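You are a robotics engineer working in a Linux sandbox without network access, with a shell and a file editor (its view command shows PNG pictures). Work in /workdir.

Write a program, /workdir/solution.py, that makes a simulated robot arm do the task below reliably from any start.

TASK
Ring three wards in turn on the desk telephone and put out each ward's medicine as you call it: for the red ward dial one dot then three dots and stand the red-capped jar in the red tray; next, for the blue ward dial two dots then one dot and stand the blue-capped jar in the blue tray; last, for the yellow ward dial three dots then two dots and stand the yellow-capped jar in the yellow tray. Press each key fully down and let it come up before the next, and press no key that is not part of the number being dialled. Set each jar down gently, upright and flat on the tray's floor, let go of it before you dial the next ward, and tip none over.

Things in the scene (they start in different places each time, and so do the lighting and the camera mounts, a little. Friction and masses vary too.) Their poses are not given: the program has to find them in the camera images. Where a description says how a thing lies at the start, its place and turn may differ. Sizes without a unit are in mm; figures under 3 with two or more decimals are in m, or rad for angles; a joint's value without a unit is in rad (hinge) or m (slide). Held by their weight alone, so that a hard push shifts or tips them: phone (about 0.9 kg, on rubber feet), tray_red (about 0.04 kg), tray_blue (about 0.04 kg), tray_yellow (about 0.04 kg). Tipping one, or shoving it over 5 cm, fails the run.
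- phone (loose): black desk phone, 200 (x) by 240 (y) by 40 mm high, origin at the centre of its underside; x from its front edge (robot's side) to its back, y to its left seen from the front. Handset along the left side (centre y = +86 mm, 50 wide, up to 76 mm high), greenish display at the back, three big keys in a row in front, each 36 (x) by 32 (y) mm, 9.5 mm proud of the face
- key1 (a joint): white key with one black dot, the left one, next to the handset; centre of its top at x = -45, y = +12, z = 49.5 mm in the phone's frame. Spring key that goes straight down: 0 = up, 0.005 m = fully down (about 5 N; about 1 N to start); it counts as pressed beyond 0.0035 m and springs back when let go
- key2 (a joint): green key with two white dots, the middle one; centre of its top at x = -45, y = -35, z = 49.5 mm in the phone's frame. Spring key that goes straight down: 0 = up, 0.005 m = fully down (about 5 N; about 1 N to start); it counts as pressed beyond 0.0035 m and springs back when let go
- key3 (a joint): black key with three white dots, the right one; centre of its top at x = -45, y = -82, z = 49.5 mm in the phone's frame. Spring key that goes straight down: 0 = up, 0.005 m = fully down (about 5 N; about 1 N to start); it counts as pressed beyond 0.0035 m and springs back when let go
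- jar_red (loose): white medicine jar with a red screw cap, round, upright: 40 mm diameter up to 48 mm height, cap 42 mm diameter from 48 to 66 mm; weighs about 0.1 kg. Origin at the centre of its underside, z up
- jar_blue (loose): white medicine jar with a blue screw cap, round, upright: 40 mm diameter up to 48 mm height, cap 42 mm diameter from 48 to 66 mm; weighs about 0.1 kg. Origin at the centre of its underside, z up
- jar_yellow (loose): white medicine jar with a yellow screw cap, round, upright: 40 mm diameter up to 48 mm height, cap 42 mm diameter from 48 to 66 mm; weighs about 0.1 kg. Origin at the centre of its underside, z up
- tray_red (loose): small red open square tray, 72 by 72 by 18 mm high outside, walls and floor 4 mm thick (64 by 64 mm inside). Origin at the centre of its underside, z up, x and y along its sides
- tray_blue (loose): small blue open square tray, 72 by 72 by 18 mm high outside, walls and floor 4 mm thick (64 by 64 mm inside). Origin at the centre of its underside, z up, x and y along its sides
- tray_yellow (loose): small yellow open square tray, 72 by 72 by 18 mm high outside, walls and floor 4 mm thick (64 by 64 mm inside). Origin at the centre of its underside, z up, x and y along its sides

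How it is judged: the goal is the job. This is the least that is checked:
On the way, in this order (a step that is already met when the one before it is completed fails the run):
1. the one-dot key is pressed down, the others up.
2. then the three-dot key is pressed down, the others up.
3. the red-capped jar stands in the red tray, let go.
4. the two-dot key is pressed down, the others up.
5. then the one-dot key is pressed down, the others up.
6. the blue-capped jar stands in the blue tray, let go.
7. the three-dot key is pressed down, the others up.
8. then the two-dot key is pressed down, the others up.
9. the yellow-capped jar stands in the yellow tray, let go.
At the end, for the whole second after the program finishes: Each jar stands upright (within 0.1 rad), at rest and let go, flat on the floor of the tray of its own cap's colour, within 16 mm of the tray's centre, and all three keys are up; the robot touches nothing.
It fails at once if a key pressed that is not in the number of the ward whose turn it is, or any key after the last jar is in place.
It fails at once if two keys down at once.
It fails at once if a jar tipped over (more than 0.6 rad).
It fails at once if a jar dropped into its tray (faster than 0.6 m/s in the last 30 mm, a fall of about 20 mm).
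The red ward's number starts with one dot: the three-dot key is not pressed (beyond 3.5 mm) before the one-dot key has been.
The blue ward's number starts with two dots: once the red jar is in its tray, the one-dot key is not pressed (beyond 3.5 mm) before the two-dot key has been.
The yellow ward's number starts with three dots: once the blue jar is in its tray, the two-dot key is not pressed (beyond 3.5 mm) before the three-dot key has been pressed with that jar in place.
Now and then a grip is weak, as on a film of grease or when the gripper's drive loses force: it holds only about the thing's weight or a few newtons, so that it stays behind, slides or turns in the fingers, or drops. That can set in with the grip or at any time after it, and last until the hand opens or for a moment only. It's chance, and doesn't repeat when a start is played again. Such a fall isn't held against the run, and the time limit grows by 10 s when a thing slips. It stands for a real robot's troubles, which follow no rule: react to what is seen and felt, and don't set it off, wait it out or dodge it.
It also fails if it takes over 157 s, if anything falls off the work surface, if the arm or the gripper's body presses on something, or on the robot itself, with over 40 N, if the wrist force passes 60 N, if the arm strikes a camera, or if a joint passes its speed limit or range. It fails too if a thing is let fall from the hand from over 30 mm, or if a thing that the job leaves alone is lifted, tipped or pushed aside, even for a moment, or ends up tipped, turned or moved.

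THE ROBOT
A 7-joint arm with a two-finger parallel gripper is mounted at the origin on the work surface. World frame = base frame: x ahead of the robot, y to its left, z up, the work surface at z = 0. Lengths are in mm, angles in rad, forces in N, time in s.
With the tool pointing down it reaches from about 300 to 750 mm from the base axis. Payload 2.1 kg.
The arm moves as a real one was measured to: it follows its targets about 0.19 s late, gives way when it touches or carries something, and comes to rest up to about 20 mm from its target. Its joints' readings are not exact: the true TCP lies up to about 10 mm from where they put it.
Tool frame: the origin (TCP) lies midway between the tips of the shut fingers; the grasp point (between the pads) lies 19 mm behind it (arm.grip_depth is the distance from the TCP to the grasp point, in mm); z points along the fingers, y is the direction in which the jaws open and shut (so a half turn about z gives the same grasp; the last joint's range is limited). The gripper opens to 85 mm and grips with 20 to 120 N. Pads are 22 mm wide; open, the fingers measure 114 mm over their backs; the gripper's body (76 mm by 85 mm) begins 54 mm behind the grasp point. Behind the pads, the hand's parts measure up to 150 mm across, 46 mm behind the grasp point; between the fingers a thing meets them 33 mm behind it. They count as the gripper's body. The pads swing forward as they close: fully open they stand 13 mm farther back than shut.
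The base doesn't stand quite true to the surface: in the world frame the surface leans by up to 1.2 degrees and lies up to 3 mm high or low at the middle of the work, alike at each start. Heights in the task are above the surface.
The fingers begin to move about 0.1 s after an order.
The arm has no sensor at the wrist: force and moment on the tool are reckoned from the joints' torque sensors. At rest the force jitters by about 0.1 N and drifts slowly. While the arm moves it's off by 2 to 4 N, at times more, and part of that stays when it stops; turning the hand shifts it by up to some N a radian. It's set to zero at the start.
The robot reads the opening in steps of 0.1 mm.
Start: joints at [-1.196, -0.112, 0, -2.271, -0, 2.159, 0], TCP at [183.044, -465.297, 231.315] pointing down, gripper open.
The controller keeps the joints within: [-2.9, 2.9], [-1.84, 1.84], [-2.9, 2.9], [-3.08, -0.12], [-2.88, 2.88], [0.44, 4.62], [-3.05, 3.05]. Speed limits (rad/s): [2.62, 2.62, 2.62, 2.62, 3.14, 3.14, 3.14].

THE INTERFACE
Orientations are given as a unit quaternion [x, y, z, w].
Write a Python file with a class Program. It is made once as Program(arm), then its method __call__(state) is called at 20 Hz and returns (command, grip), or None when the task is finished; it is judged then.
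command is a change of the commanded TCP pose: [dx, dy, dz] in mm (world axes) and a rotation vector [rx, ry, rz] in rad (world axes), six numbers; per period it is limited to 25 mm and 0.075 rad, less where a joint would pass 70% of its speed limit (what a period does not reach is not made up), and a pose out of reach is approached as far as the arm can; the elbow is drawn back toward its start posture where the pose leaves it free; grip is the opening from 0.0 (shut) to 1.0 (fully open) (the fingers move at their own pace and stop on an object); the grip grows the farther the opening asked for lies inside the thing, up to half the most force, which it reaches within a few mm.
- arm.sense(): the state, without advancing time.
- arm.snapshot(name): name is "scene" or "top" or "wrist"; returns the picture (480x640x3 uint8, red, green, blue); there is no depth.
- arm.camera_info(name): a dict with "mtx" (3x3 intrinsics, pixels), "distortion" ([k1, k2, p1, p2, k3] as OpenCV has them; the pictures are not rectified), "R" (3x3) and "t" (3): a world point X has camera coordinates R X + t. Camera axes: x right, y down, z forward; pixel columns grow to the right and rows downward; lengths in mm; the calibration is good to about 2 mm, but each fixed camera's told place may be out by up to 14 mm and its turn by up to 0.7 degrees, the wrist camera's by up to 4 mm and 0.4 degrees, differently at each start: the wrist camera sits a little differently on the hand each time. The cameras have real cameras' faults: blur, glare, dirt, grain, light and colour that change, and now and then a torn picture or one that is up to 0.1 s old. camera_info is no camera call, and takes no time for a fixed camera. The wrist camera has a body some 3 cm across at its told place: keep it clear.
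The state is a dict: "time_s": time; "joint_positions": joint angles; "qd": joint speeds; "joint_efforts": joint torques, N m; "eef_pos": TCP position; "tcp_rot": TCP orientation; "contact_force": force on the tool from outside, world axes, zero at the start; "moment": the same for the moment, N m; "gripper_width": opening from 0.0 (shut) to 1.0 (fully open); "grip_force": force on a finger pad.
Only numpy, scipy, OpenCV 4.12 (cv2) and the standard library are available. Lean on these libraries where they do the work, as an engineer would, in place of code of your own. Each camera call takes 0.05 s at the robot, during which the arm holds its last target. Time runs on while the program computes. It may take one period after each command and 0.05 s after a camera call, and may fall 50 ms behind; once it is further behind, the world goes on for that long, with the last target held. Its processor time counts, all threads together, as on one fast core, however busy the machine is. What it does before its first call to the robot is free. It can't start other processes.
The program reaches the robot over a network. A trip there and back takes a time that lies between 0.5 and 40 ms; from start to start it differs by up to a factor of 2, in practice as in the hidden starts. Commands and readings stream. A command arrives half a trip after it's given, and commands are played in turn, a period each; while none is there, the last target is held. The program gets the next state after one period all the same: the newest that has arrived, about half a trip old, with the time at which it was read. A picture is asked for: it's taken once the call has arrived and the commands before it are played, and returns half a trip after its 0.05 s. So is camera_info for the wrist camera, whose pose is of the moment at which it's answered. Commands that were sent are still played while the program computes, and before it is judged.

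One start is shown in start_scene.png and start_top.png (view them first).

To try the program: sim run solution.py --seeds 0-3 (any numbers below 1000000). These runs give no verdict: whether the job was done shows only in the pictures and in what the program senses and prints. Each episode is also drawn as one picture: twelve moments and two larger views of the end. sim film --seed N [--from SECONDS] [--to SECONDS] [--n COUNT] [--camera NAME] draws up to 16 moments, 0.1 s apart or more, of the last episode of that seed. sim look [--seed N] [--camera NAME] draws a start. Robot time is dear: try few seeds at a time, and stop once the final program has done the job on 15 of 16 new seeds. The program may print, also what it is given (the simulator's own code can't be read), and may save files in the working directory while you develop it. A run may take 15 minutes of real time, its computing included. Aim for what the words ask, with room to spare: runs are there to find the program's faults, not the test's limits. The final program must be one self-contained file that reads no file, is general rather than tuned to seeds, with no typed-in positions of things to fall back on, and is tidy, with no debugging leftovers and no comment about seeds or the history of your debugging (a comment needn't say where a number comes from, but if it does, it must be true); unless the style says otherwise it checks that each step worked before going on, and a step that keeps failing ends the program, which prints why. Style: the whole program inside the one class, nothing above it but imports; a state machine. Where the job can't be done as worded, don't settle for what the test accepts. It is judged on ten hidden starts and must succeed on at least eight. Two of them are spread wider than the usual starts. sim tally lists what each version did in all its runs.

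View /workdir/start_scene.png

View /workdir/start_top.png

```bash
cd /workdir; ls -la; sim --help; sim run --help; sim look --help; sim film --help; nproc; python3 -V
```

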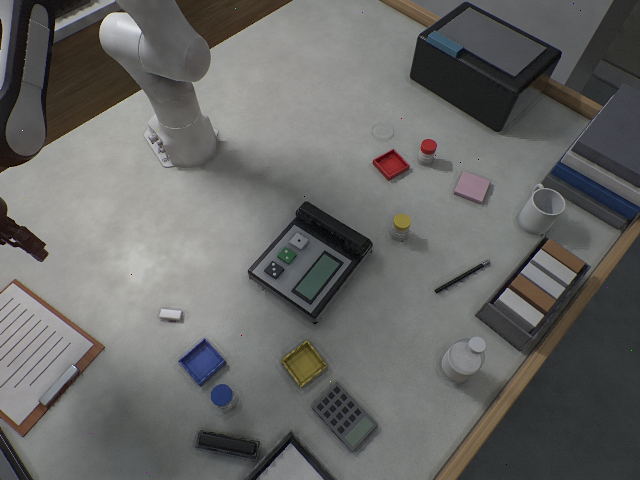

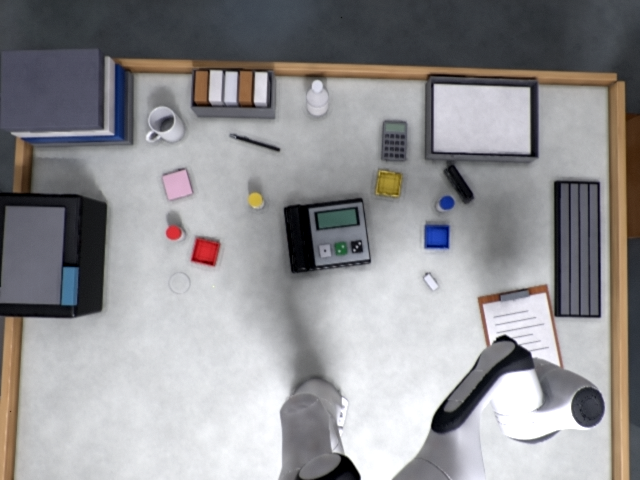

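```text
total 812
drwxr-xr-x  3 agent agent   4096 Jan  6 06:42 .
drwxr-xr-x 23 root  root    4096 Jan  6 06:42 ..
drwxr-xr-x  2 agent agent   4096 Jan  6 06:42 pics
-rw-r--r--  1 agent agent 442912 Jan  1  1970 start_scene.png
-rw-r--r--  1 agent agent 372565 Jan  1  1970 start_top.png
usage: sim [-h] {run,look,film,tally} ...

positional arguments:
  {run,look,film,tally}

options:
  -h, --help            show this help message and exit
usage: sim run [-h] [--seeds SEEDS] [--film] program

positional arguments:
  program

options:
  -h, --help     show this help message and exit
  --seeds SEEDS
  --film
usage: sim look [-h] [--seed SEED] [--camera CAMERA]

options:
  -h, --help       show this help message and exit
  --seed SEED
  --camera CAMERA
usage: sim film [-h] [--seed SEED] [--from START] [--to STOP] [--n N]
                [--camera CAMERA]

options:
  -h, --help       show this help message and exit
  --seed SEED
  --from START
  --to STOP
  --n N
  --camera CAMERA
4
Python 3.13.15
```

```bash
cd /workdir; for s in 0 1 2 3 4 5; do sim look --seed $s --camera top; done; sim look --seed 0 --camera wrist; sim look --seed 1; ls pics; sim tally
```

```text
picture: /workdir/pics/look_1.png
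picture: /workdir/pics/look_2.png
picture: /workdir/pics/look_3.png
picture: /workdir/pics/look_4.png
picture: /workdir/pics/look_5.png
picture: /workdir/pics/look_6.png
picture: /workdir/pics/look_7.png
picture: /workdir/pics/look_8.png
look_1.png
look_2.png
look_3.png
look_4.png
look_5.png
look_6.png
look_7.png
look_8.png
no runs yet
```

```bash
cd /workdir; python3 -c "
import cv2,numpy as np
ims=[cv2.imread(f'pics/look_{i}.png') for i in range(1,9)]
print([i.shape for i in ims])
ims=[cv2.resize(i,(640,480)) for i in ims]
cv2.imwrite('m.png',np.vstack([np.hstack(ims[0:3]),np.hstack(ims[3:6])]))
cv2.imwrite('m2.png',np.hstack(ims[6:]))
"
```

View /workdir/m.png

View /workdir/m2.png

```text
[(480, 640, 3), (480, 640, 3), (480, 640, 3), (480, 640, 3), (480, 640, 3), (480, 640, 3), (480, 640, 3), (480, 640, 3)]
```

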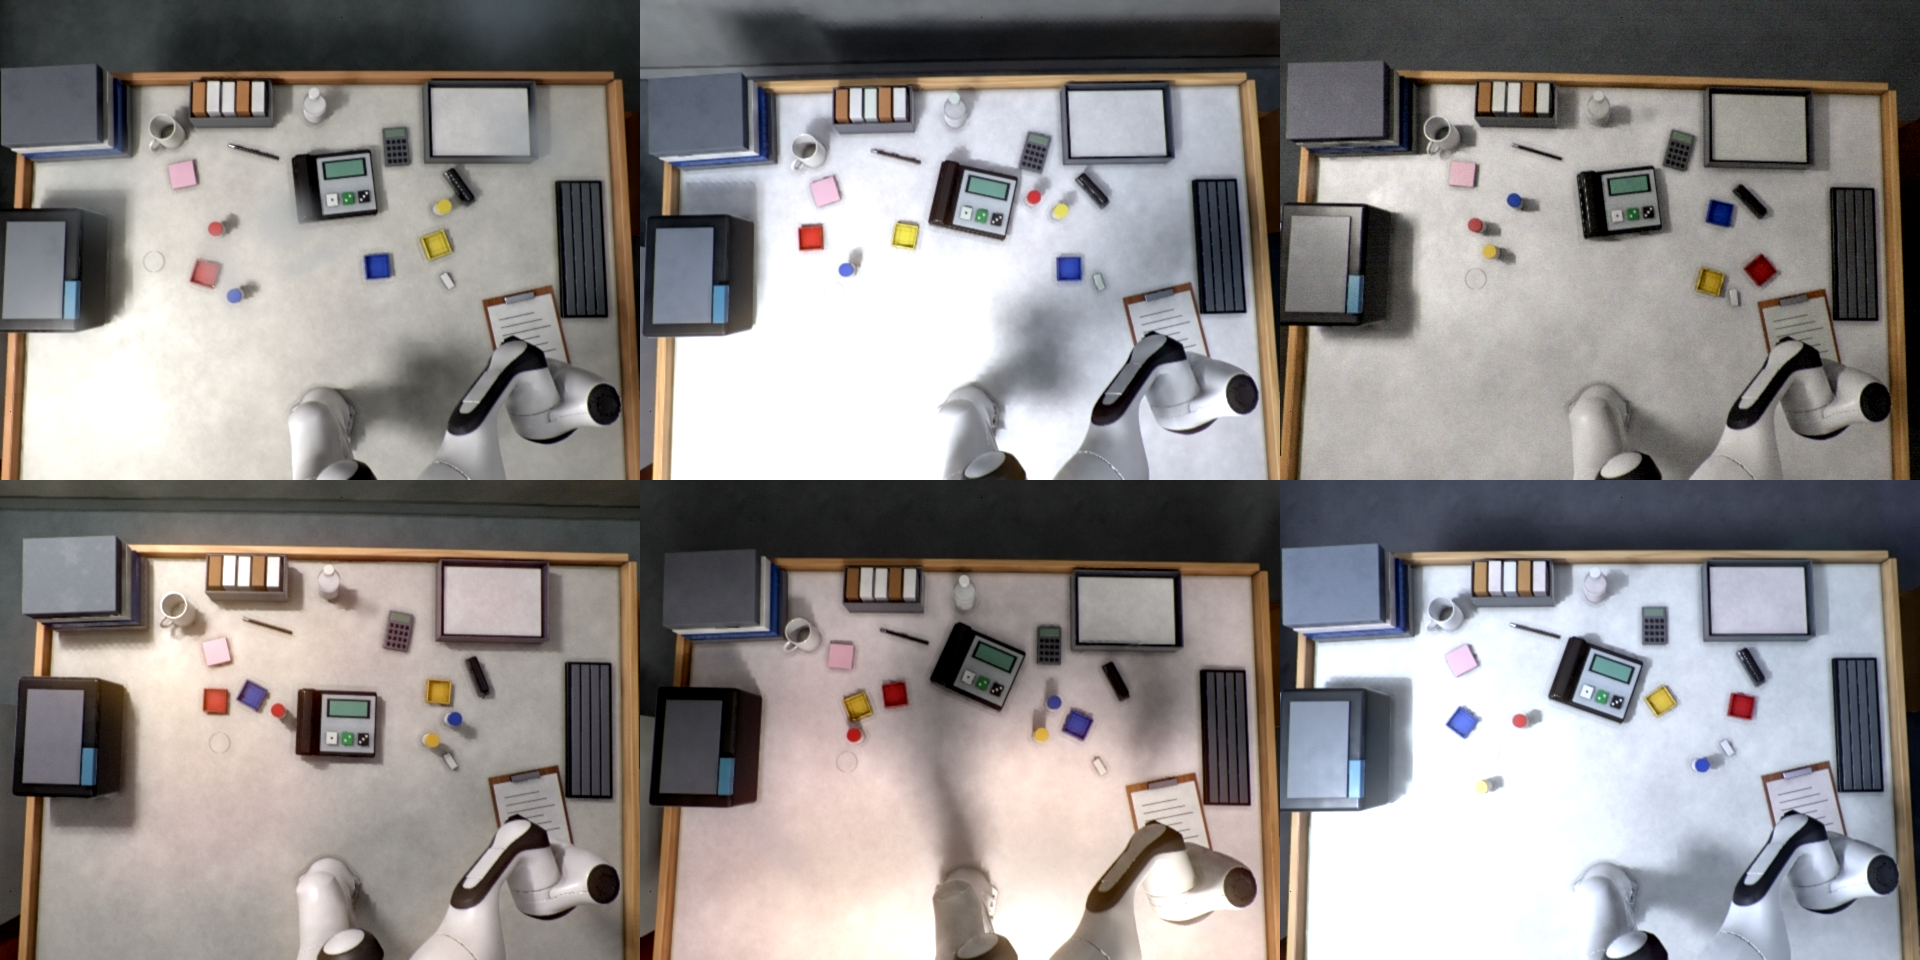

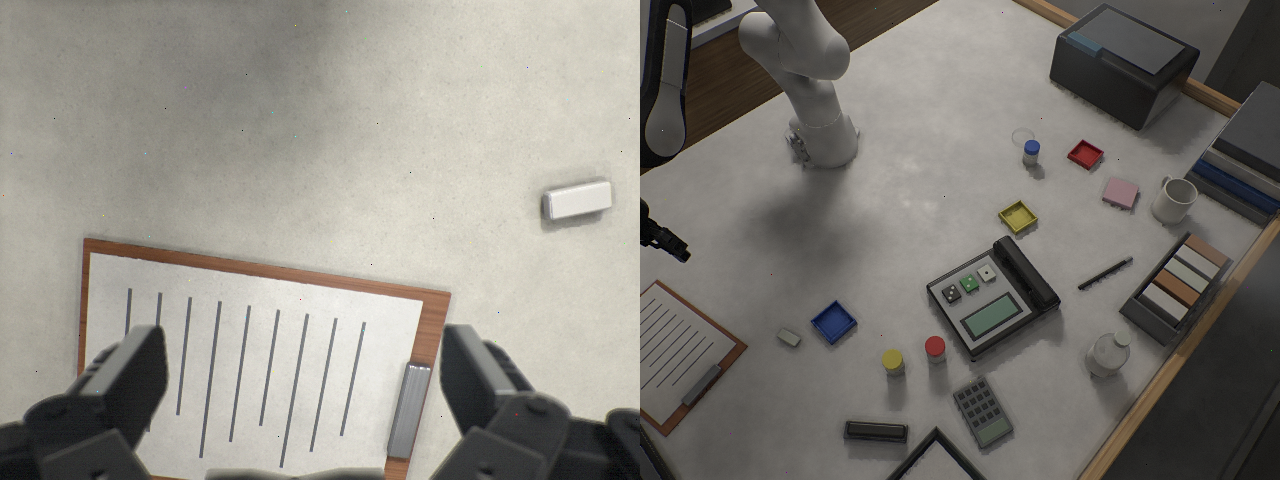

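```bash
mkdir -p /workdir/dev /workdir/data; cd /workdir; cat > dev/probe1.py <<'E'
import numpy as np, cv2, pickle, time
from scipy.spatial.transform import Rotation as Ro
class Program:
    def __init__(s, arm):
        s.arm=arm; s.log=[]; s.pics=[]; s.g=s.run()
    def __call__(s, st):
        s.st=st
        r=next(s.g,None)
        if r is not None: s.log.append((dict(st),s.p.copy(),s.R.as_quat(),r[1]))
        return r
    def snap(s,n):
        im=s.arm.snapshot(n); ci=s.arm.camera_info(n); s.pics.append((n,im,ci,s.arm.sense()))
    def move(s,p,R,T,w=1.5):
        p0=s.p.copy(); R0=s.R; rv=(R*R0.inv()).as_rotvec(); n=int(T*20)
        for i in range(1,n+1):
            u=i/n; u=u**3*(10-15*u+6*u*u)
            q=p0+(np.array(p)-p0)*u; Q=Ro.from_rotvec(rv*u)*R0
            c=np.r_[q-s.p,(Q*s.R.inv()).as_rotvec()]; s.p=q; s.R=Q
            yield c,s.grip
        for i in range(int(w*20)): yield np.zeros(6),s.grip
        print(np.round(s.p,1),np.round(s.st['eef_pos']-s.p,1),np.round((Ro.from_quat(s.st['tcp_rot'])*s.R.inv()).as_rotvec(),3),np.round(s.st['contact_force'],1),np.round(s.st['joint_positions'],2))
    def run(s):
        st=s.st; print(st, s.arm.grip_depth); s.p=np.array(st['eef_pos']); s.R=Ro.from_quat(st['tcp_rot']); s.grip=1.
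        print(s.R.as_matrix())
        for n in('top','scene','wrist'):
            s.snap(n); print(n,s.pics[-1][2])
        ci=s.pics[-1][2]; Rc=np.array(ci['R']); c=-Rc.T@ci['t']
        print('cam in tool',s.R.inv().apply(c-s.p), s.R.as_matrix().T@Rc.T)
        D=lambda a: Ro.from_euler('z',a)*Ro.from_euler('x',np.pi)
        yield from s.move([400,-200,230],D(-.5),2); s.snap('wrist')
        yield from s.move([500,0,200],D(0),1.5); s.snap('wrist'); s.snap('top'); s.snap('scene')
        s.grip=0.
        yield from s.move([500,0,120],D(0),1); s.snap('wrist')
        yield from s.move([505,0,120],D(0),.3,1); s.snap('wrist')
        yield from s.move([505,5,120],D(0),.3,1)
        yield from s.move([500,0,120],D(0),.3,1)
        s.grip=.5
        yield from s.move([400,250,150],D(0),1.5); s.snap('wrist')
        s.grip=1.
        yield from s.move([400,250,150],D(1.2),1.5); s.snap('wrist')
        yield from s.move([400,250,150],D(-1.2),2.5); s.snap('wrist')
        pickle.dump((s.log,s.pics),open('/workdir/data/p1.pkl','wb'))
E
time sim run dev/probe1.py --seeds 0
```

```text
seed 0: ran (25.02 s)
  peaks (forces smoothed over 0.04 s; joint_speed as a share of its limit): {'wrist_N': 1.42, 'joint_speed': 0.48}
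  printed:
    {'time_s': 0.0, 'joint_positions': array([-1.19600935e+00, -1.07627153e-01,  1.78784524e-05, -2.27025087e+00,
           -6.01889399e-09,  2.15901685e+00,  1.77120211e-05]), 'qd': array([-0.00157911, -0.00066659, -0.00131249,  0.00011748,  0.00077424,
            0.00247798, -0.00037381]), 'joint_efforts': array([ 1.61218171e-01, -2.79464951e+01,  9.54123559e-02,  2.29295773e+01,
            6.55525360e-01,  2.43501745e+00, -1.73044981e-02]), 'eef_pos': array([ 182.96520778, -465.0862091 ,  229.56133588]), 'tcp_rot': array([ 0.82645929, -0.5629936 , -0.00149103, -0.0010145 ]), 'contact_force': array([0., 0., 0.]), 'moment': array([-0.00164018, -0.00106093, -0.00246709]), 'grip_force': 0.0, 'gripper_width': 0.9998360655737705} 18.700000000000003
    [[ 3.66071974e-01 -9.30585601e-01 -1.32223135e-03]
     [-9.30579551e-01 -3.66074362e-01  3.35576654e-03]
     [-3.60686302e-03  1.98937426e-06 -9.99993495e-01]]
    top {'mtx': array([[435.7 ,   0.  , 324.36],
           [  0.  , 435.16, 240.75],
           [  0.  ,   0.  ,   1.  ]]), 'distortion': array([-0.05472,  0.05893, -0.00073,  0.0007 , -0.01938]), 'R': array([[-0.01305868, -0.99968243,  0.02155234],
           [-0.99733803,  0.01147562, -0.07200814],
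           [ 0.07173794, -0.0224353 , -0.99717116]]), 't': array([8.92639051e-01, 5.12585902e+02, 1.28584840e+03])}
    scene {'mtx': array([[460.74666667,   0.        , 322.04      ],
           [  0.        , 460.88666667, 240.05333333],
           [  0.        ,   0.        ,   1.        ]]), 'distortion': array([0., 0., 0., 0., 0.]), 'R': array([[ 0.69912352,  0.71491439, -0.01112257],
           [ 0.62315269, -0.61686863, -0.48078459],
           [-0.35058098,  0.32919676, -0.8767682 ]]), 't': array([-349.35520589, -271.54079947, 1327.38116587])}
    wrist {'mtx': array([[462.7 ,   0.  , 318.3 ],
           [  0.  , 462.66, 241.79],
           [  0.  ,   0.  ,   1.  ]]), 'distortion': array([ 0.009  , -0.05679,  0.00047, -0.00112,  0.03785]), 'R': array([[ 9.30343217e-01,  3.66689890e-01,  1.52871850e-04],
           [ 3.52742655e-01, -8.95070872e-01,  2.72801673e-01],
           [ 1.00170447e-01, -2.53745261e-01, -9.62070280e-01]]), 't': array([  -7.18252273, -516.22142073,  240.99540118])}
    cam in tool [ -69.40463349   -7.40166589 -142.87095345] [[-6.62086598e-04  9.61079892e-01  2.76269800e-01]
     [-9.99999769e-01 -5.94194224e-04 -3.29454484e-04]
     [-1.52474160e-04 -2.76269955e-01  9.61080064e-01]]
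    [ 400. -200.  230.] [-3.   3.4 -0.3] [ 0.016  0.002 -0.007] [-5.9 -0.6 -1.2] [-0.63 -0.28  0.16 -2.44  0.07  2.16 -0.01]
    [500.   0. 200.] [-6.9  1.8 -0.8] [ 0.012  0.008 -0.016] [-7.6 -2.5 -1.2] [-0.17 -0.09  0.17 -2.33  0.03  2.24 -0.01]
    [500.   0. 120.] [-1.6  0.9 -1.7] [ 0.013  0.014 -0.002] [-8.2 -2.9  0.8] [-0.08  0.07  0.07 -2.37  0.01  2.43 -0.01]
    [505.   0. 120.] [-5.9  0.6 -1.5] [ 0.011  0.012 -0.002] [-8.1 -3.4  1.6] [-0.05  0.07  0.05 -2.37  0.01  2.43 -0.01]
    [505.   5. 120.] [-5.9 -0.1 -1.6] [0.01  0.012 0.007] [-7.6 -3.1 -1.2] [-0.03  0.07  0.04 -2.37  0.01  2.43 -0.01]
    [500.   0. 120.] [-0.9  0.3 -1.6] [ 0.009  0.012 -0.002] [-7.1 -1.7 -0.3] [-0.03  0.07  0.02 -2.37  0.01  2.43 -0.01]
    [400. 250. 150.] [ 4.3 -0.1 -6.9] [ 0.005 -0.009  0.021] [-8.  -2.7 -1.1] [ 0.4  -0.05  0.15 -2.46  0.01  2.42  0.52]
    [400. 250. 150.] [ 2.3  2.3 -6.8] [ 0.01  -0.004 -0.021] [ -6.9 -11.7  -0.7] [ 0.52 -0.05  0.04 -2.46  0.01  2.42 -0.63]
    [400. 250. 150.] [ 1.6  1.8 -7.1] [ 0.008 -0.003  0.164] [-1.6  0.1 -0.6] [ 0.51 -0.05  0.05 -2.46  0.01  2.41  1.59]
seed 0 drawn, picture: /workdir/pics/film_1_0.png
1 run

real	0m15.460s
user	0m0.024s
sys	0m0.000s
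```

```bash
cd /workdir; cat > dev/v1.py <<'E'
import pickle,cv2,numpy as np
log,pics=pickle.load(open('data/p1.pkl','rb'))
w=[p[1][...,::-1] for p in pics[3:] ]
print(len(w))
cv2.imwrite('m.png',np.vstack([np.hstack(w[i:i+3]) for i in (0,3,6)]))
for st,p,q,g in log[70:170:2]: print(round(st['time_s'],2),p.round(1),(st['eef_pos']-p).round(1),st['contact_force'].round(1),round(st['gripper_width'],3))
for st,p,q,g in log[170:260:2]: print(round(st['time_s'],2),p.round(1),(st['eef_pos']-p).round(1),st['contact_force'].round(1),round(st['gripper_width'],3))
E
python3 dev/v1.py; python3 -c "import matplotlib"
```

View /workdir/m.png

View /workdir/pics/film_1_0.png

```text
9
3.69 [ 400.  -199.9  230. ] [-3.1  3.3 -0.3] [-5.9 -0.6 -1.2] 1.0
3.87 [ 400.9 -198.3  229.7] [-3.9  1.6  0.1] [-5.9 -1.  -1.2] 1.0
3.97 [ 403.5 -192.9  228.9] [-6.5 -3.7  1. ] [-6.1 -0.9 -1.2] 1.0
4.07 [ 408.7 -182.7  227.4] [-11.2 -13.    2.6] [-6.3 -0.2 -0.7] 1.0
4.17 [ 416.3 -167.4  225.1] [-17.2 -24.8   4.7] [-6.2 -0.5 -0.9] 1.0
4.27 [ 426.2 -147.7  222.2] [-23.3 -37.2   7. ] [-5.8 -2.1 -1.3] 1.0
4.37 [ 437.6 -124.7  218.7] [-28.7 -48.4   9. ] [-7.2 -2.5 -0.9] 1.0
4.47 [ 450. -100.  215.] [-32.8 -56.4  10.1] [-6.  -2.3  0.9] 1.0
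4.57 [462.4 -75.3 211.3] [-35.4 -59.6  10. ] [-6.2 -2.3 -0.5] 1.0
4.67 [473.8 -52.3 207.8] [-36.5 -58.    9.1] [-7.3 -0.9 -1.5] 1.0
4.77 [483.7 -32.6 204.9] [-35.3 -52.1   8.2] [-7.8 -1.9 -0.2] 1.0
4.87 [491.3 -17.3 202.6] [-31.9 -42.7   7.1] [-8.  -2.5 -0.9] 1.0
4.97 [496.5  -7.1 201.1] [-27.  -30.9   5.7] [-8.1 -2.5 -0.3] 1.0
5.07 [499.1  -1.7 200.3] [-21.3 -19.    3.8] [-7.5 -2.4 -0.6] 1.0
5.17 [ 5.e+02 -1.e-01  2.e+02] [-15.6  -8.5   1.6] [-8.4 -3.3  1. ] 1.0
5.27 [500.   0. 200.] [-11.3  -1.4  -0.2] [-7.4 -2.9 -0.2] 1.0
5.37 [500.   0. 200.] [-8.8  2.  -1.3] [-8.2 -2.1 -0.1] 1.0
5.47 [500.   0. 200.] [-7.6  2.9 -1.7] [-8.1 -3.1 -0.1] 1.0
5.57 [500.   0. 200.] [-7.2  2.5 -1.6] [-8.  -3.4 -0.6] 1.0
5.67 [500.   0. 200.] [-7.   2.  -1.4] [-7.8 -3.2 -0.5] 1.0
5.77 [500.   0. 200.] [-7.   1.7 -1.3] [-8.  -3.2 -0.7] 1.0
5.87 [500.   0. 200.] [-7.   1.7 -1.2] [-7.7 -2.9 -0.7] 1.0
5.97 [500.   0. 200.] [-6.9  1.7 -1.1] [-7.7 -3.4 -0.7] 1.0
6.07 [500.   0. 200.] [-6.9  1.8 -1.1] [-7.7 -2.8 -0.9] 1.0
6.17 [500.   0. 200.] [-6.9  1.8 -1. ] [-7.7 -2.6 -1.1] 1.0
6.27 [500.   0. 200.] [-6.9  1.8 -0.9] [-7.6 -2.9 -1.4] 1.0
6.37 [500.   0. 200.] [-6.9  1.8 -0.9] [-7.4 -2.6 -1.2] 1.0
6.47 [500.   0. 200.] [-6.9  1.8 -0.8] [-7.5 -2.6 -1. ] 1.0
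6.57 [500.   0. 200.] [-6.9  1.8 -0.8] [-7.6 -2.7 -1.1] 1.0
6.67 [500.   0. 200.] [-6.9  1.8 -0.8] [-7.5 -2.5 -1. ] 1.0
6.77 [500.    0.  199.9] [-6.9  1.8 -0.7] [-7.6 -2.5 -1.2] 1.0
7.06 [500.    0.  197.9] [-6.9  1.8  1.3] [-7.9 -2.3 -1.2] 1.0
7.16 [500.    0.  191.7] [-6.9  1.8  7.4] [-7.9 -2.2 -0.8] 0.87
7.26 [500.    0.  181.2] [-6.8  1.8 17.3] [-7.5 -2.  -1.2] 0.706
7.36 [500.    0.  167.5] [-5.7  1.7 28.6] [-8.3 -2.8 -0.1] 0.53
7.46 [500.    0.  152.5] [-3.6  1.6 37.5] [-7.2 -3.1  0.2] 0.346
7.56 [500.    0.  138.8] [-2.1  1.4 40.2] [-7.6 -1.8  1.4] 0.159
7.66 [500.    0.  128.3] [-1.7  1.2 35.9] [-7.  -2.6  0.3] 0.004
7.76 [500.    0.  122.1] [-2.   1.  26.2] [-7.1 -2.4  0.3] 0.0
7.86 [500.    0.  120.1] [-2.3  1.  14.3] [-6.5 -3.1  0.4] 0.0
7.96 [500.   0. 120.] [-2.4  1.   4.5] [-9.  -3.4 -0.5] 0.0
8.06 [500.   0. 120.] [-2.2  1.1 -0.6] [-6.7 -2.2 -0.3] 0.0
8.16 [500.   0. 120.] [-2.   1.1 -1.7] [-7.1 -2.1 -0.1] 0.0
8.26 [500.   0. 120.] [-1.7  1.2 -1.6] [-7.6 -2.5  0.6] 0.0
8.36 [500.   0. 120.] [-1.6  1.3 -1.6] [-7.9 -2.8  0.9] 0.0
8.46 [500.   0. 120.] [-1.6  1.3 -1.6] [-7.9 -2.7  0.9] 0.0
8.56 [500.   0. 120.] [-1.6  1.2 -1.6] [-7.9 -2.5  1. ] 0.0
8.66 [500.   0. 120.] [-1.6  1.1 -1.6] [-8.1 -2.7  0.8] 0.0
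8.76 [500.   0. 120.] [-1.6  1.1 -1.6] [-7.8 -2.6  0.7] 0.0
8.86 [500.   0. 120.] [-1.6  1.1 -1.6] [-7.9 -2.6  0.8] 0.0
8.96 [500.   0. 120.] [-1.6  1.  -1.6] [-8.  -2.7  0.8] 0.0
9.06 [500.   0. 120.] [-1.6  1.  -1.6] [-8.3 -2.8  0.7] 0.0
9.16 [500.   0. 120.] [-1.6  1.  -1.7] [-8.2 -2.8  0.7] 0.0
9.26 [500.   0. 120.] [-1.6  0.9 -1.7] [-8.3 -2.9  1. ] 0.0
9.36 [500.   0. 120.] [-1.6  0.9 -1.7] [-8.  -2.7  0.9] 0.0
9.46 [500.2   0.  120. ] [-1.7  0.9 -1.7] [-8.2 -2.9  0.8] 0.0
9.63 [502.5   0.  120. ] [-4.1  0.8 -1.7] [-8.2 -3.   0.7] 0.0
9.73 [504.8   0.  120. ] [-6.3  0.8 -1.7] [-8.1 -3.2  0.6] 0.0
9.83 [505.   0. 120.] [-6.3  0.8 -1.6] [-7.8 -3.3  0.9] 0.0
9.93 [505.   0. 120.] [-6.1  0.8 -1.6] [-8.2 -3.6  1.5] 0.0
10.03 [505.   0. 120.] [-6.   0.8 -1.5] [-8.4 -3.8  1.2] 0.0
10.13 [505.   0. 120.] [-5.9  0.8 -1.5] [-8.1 -3.6  1.4] 0.0
10.23 [505.   0. 120.] [-5.9  0.7 -1.5] [-8.1 -3.7  1.3] 0.0
10.33 [505.   0. 120.] [-5.9  0.7 -1.5] [-8.1 -3.7  1.3] 0.0
10.43 [505.   0. 120.] [-5.9  0.7 -1.5] [-8.1 -3.7  1.3] 0.0
10.53 [505.   0. 120.] [-5.9  0.7 -1.5] [-8.2 -3.5  1.2] 0.0
10.63 [505.   0. 120.] [-5.9  0.7 -1.5] [-8.1 -3.5  1.4] 0.0
10.73 [505.   0. 120.] [-5.9  0.6 -1.5] [-8.1 -3.5  1.3] 0.0
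10.83 [5.05e+02 2.00e-01 1.20e+02] [-5.9  0.4 -1.5] [-8.1 -3.4  1.6] 0.0
11.01 [505.    2.5 120. ] [-5.9 -1.9 -1.5] [-8.1 -3.3  1.3] 0.0
11.11 [505.    4.8 120. ] [-5.9 -4.1 -1.5] [-8.4 -3.8  0.9] 0.0
11.21 [505.   5. 120.] [-5.9 -3.3 -1.5] [-8.4 -3.5 -0. ] 0.0
11.31 [505.   5. 120.] [-5.9 -1.5 -1.5] [-8.9 -3.2 -0.8] 0.0
11.41 [505.   5. 120.] [-5.9 -0.  -1.5] [-8.6 -2.9 -0.8] 0.0
11.51 [505.   5. 120.] [-5.9  0.5 -1.5] [-8.4 -3.  -1.3] 0.0
11.61 [505.   5. 120.] [-5.9  0.3 -1.5] [-8.5 -2.9 -0.9] 0.0
11.71 [505.   5. 120.] [-6.   0.  -1.6] [-7.9 -3.  -0.9] 0.0
11.81 [505.   5. 120.] [-5.9 -0.1 -1.6] [-7.7 -3.  -1. ] 0.0
11.91 [505.   5. 120.] [-5.9 -0.2 -1.6] [-7.6 -3.1 -1. ] 0.0
12.01 [505.   5. 120.] [-5.9 -0.2 -1.5] [-7.5 -3.2 -1.2] 0.0
12.11 [505.   5. 120.] [-6.  -0.1 -1.6] [-7.5 -3.1 -1.1] 0.0
12.21 [504.8   4.8 120. ] [-5.8  0.  -1.6] [-7.6 -3.1 -1.2] 0.0
12.31 [502.5   2.5 120. ] [-3.4  2.4 -1.6] [-7.7 -2.9 -1.2] 0.0
12.41 [5.002e+02 2.000e-01 1.200e+02] [-1.1  4.5 -1.6] [-8.  -2.8 -1.4] 0.0
12.51 [500.   0. 120.] [-0.9  3.7 -1.6] [-6.4 -2.3 -0.7] 0.0
12.61 [500.   0. 120.] [-0.9  1.9 -1.6] [-6.9 -2.1 -0.6] 0.0
12.71 [500.   0. 120.] [-0.9  0.6 -1.6] [-7.2 -2.  -0.6] 0.0
12.81 [500.   0. 120.] [-0.9  0.2 -1.6] [-6.8 -1.2 -0.7] 0.0
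12.91 [500.   0. 120.] [-0.9  0.2 -1.6] [-6.9 -1.6 -0.5] 0.0
13.01 [500.   0. 120.] [-0.9  0.2 -1.6] [-6.6 -1.7 -0.4] 0.0
13.11 [500.   0. 120.] [-0.9  0.3 -1.6] [-6.6 -1.6 -0.4] 0.0
13.21 [500.   0. 120.] [-0.9  0.3 -1.6] [-6.7 -1.7 -0.4] 0.0
13.31 [500.   0. 120.] [-0.9  0.3 -1.6] [-6.8 -1.8 -0.4] 0.0
13.41 [500.   0. 120.] [-0.9  0.3 -1.6] [-7.  -1.8 -0.3] 0.0
13.51 [5.0e+02 1.0e-01 1.2e+02] [-0.9  0.2 -1.6] [-7.1 -1.7 -0.3] 0.0
Traceback (most recent call last):
  File "<string>", line 1, in <module>
    import matplotlib
ModuleNotFoundError: No module named 'matplotlib'
```

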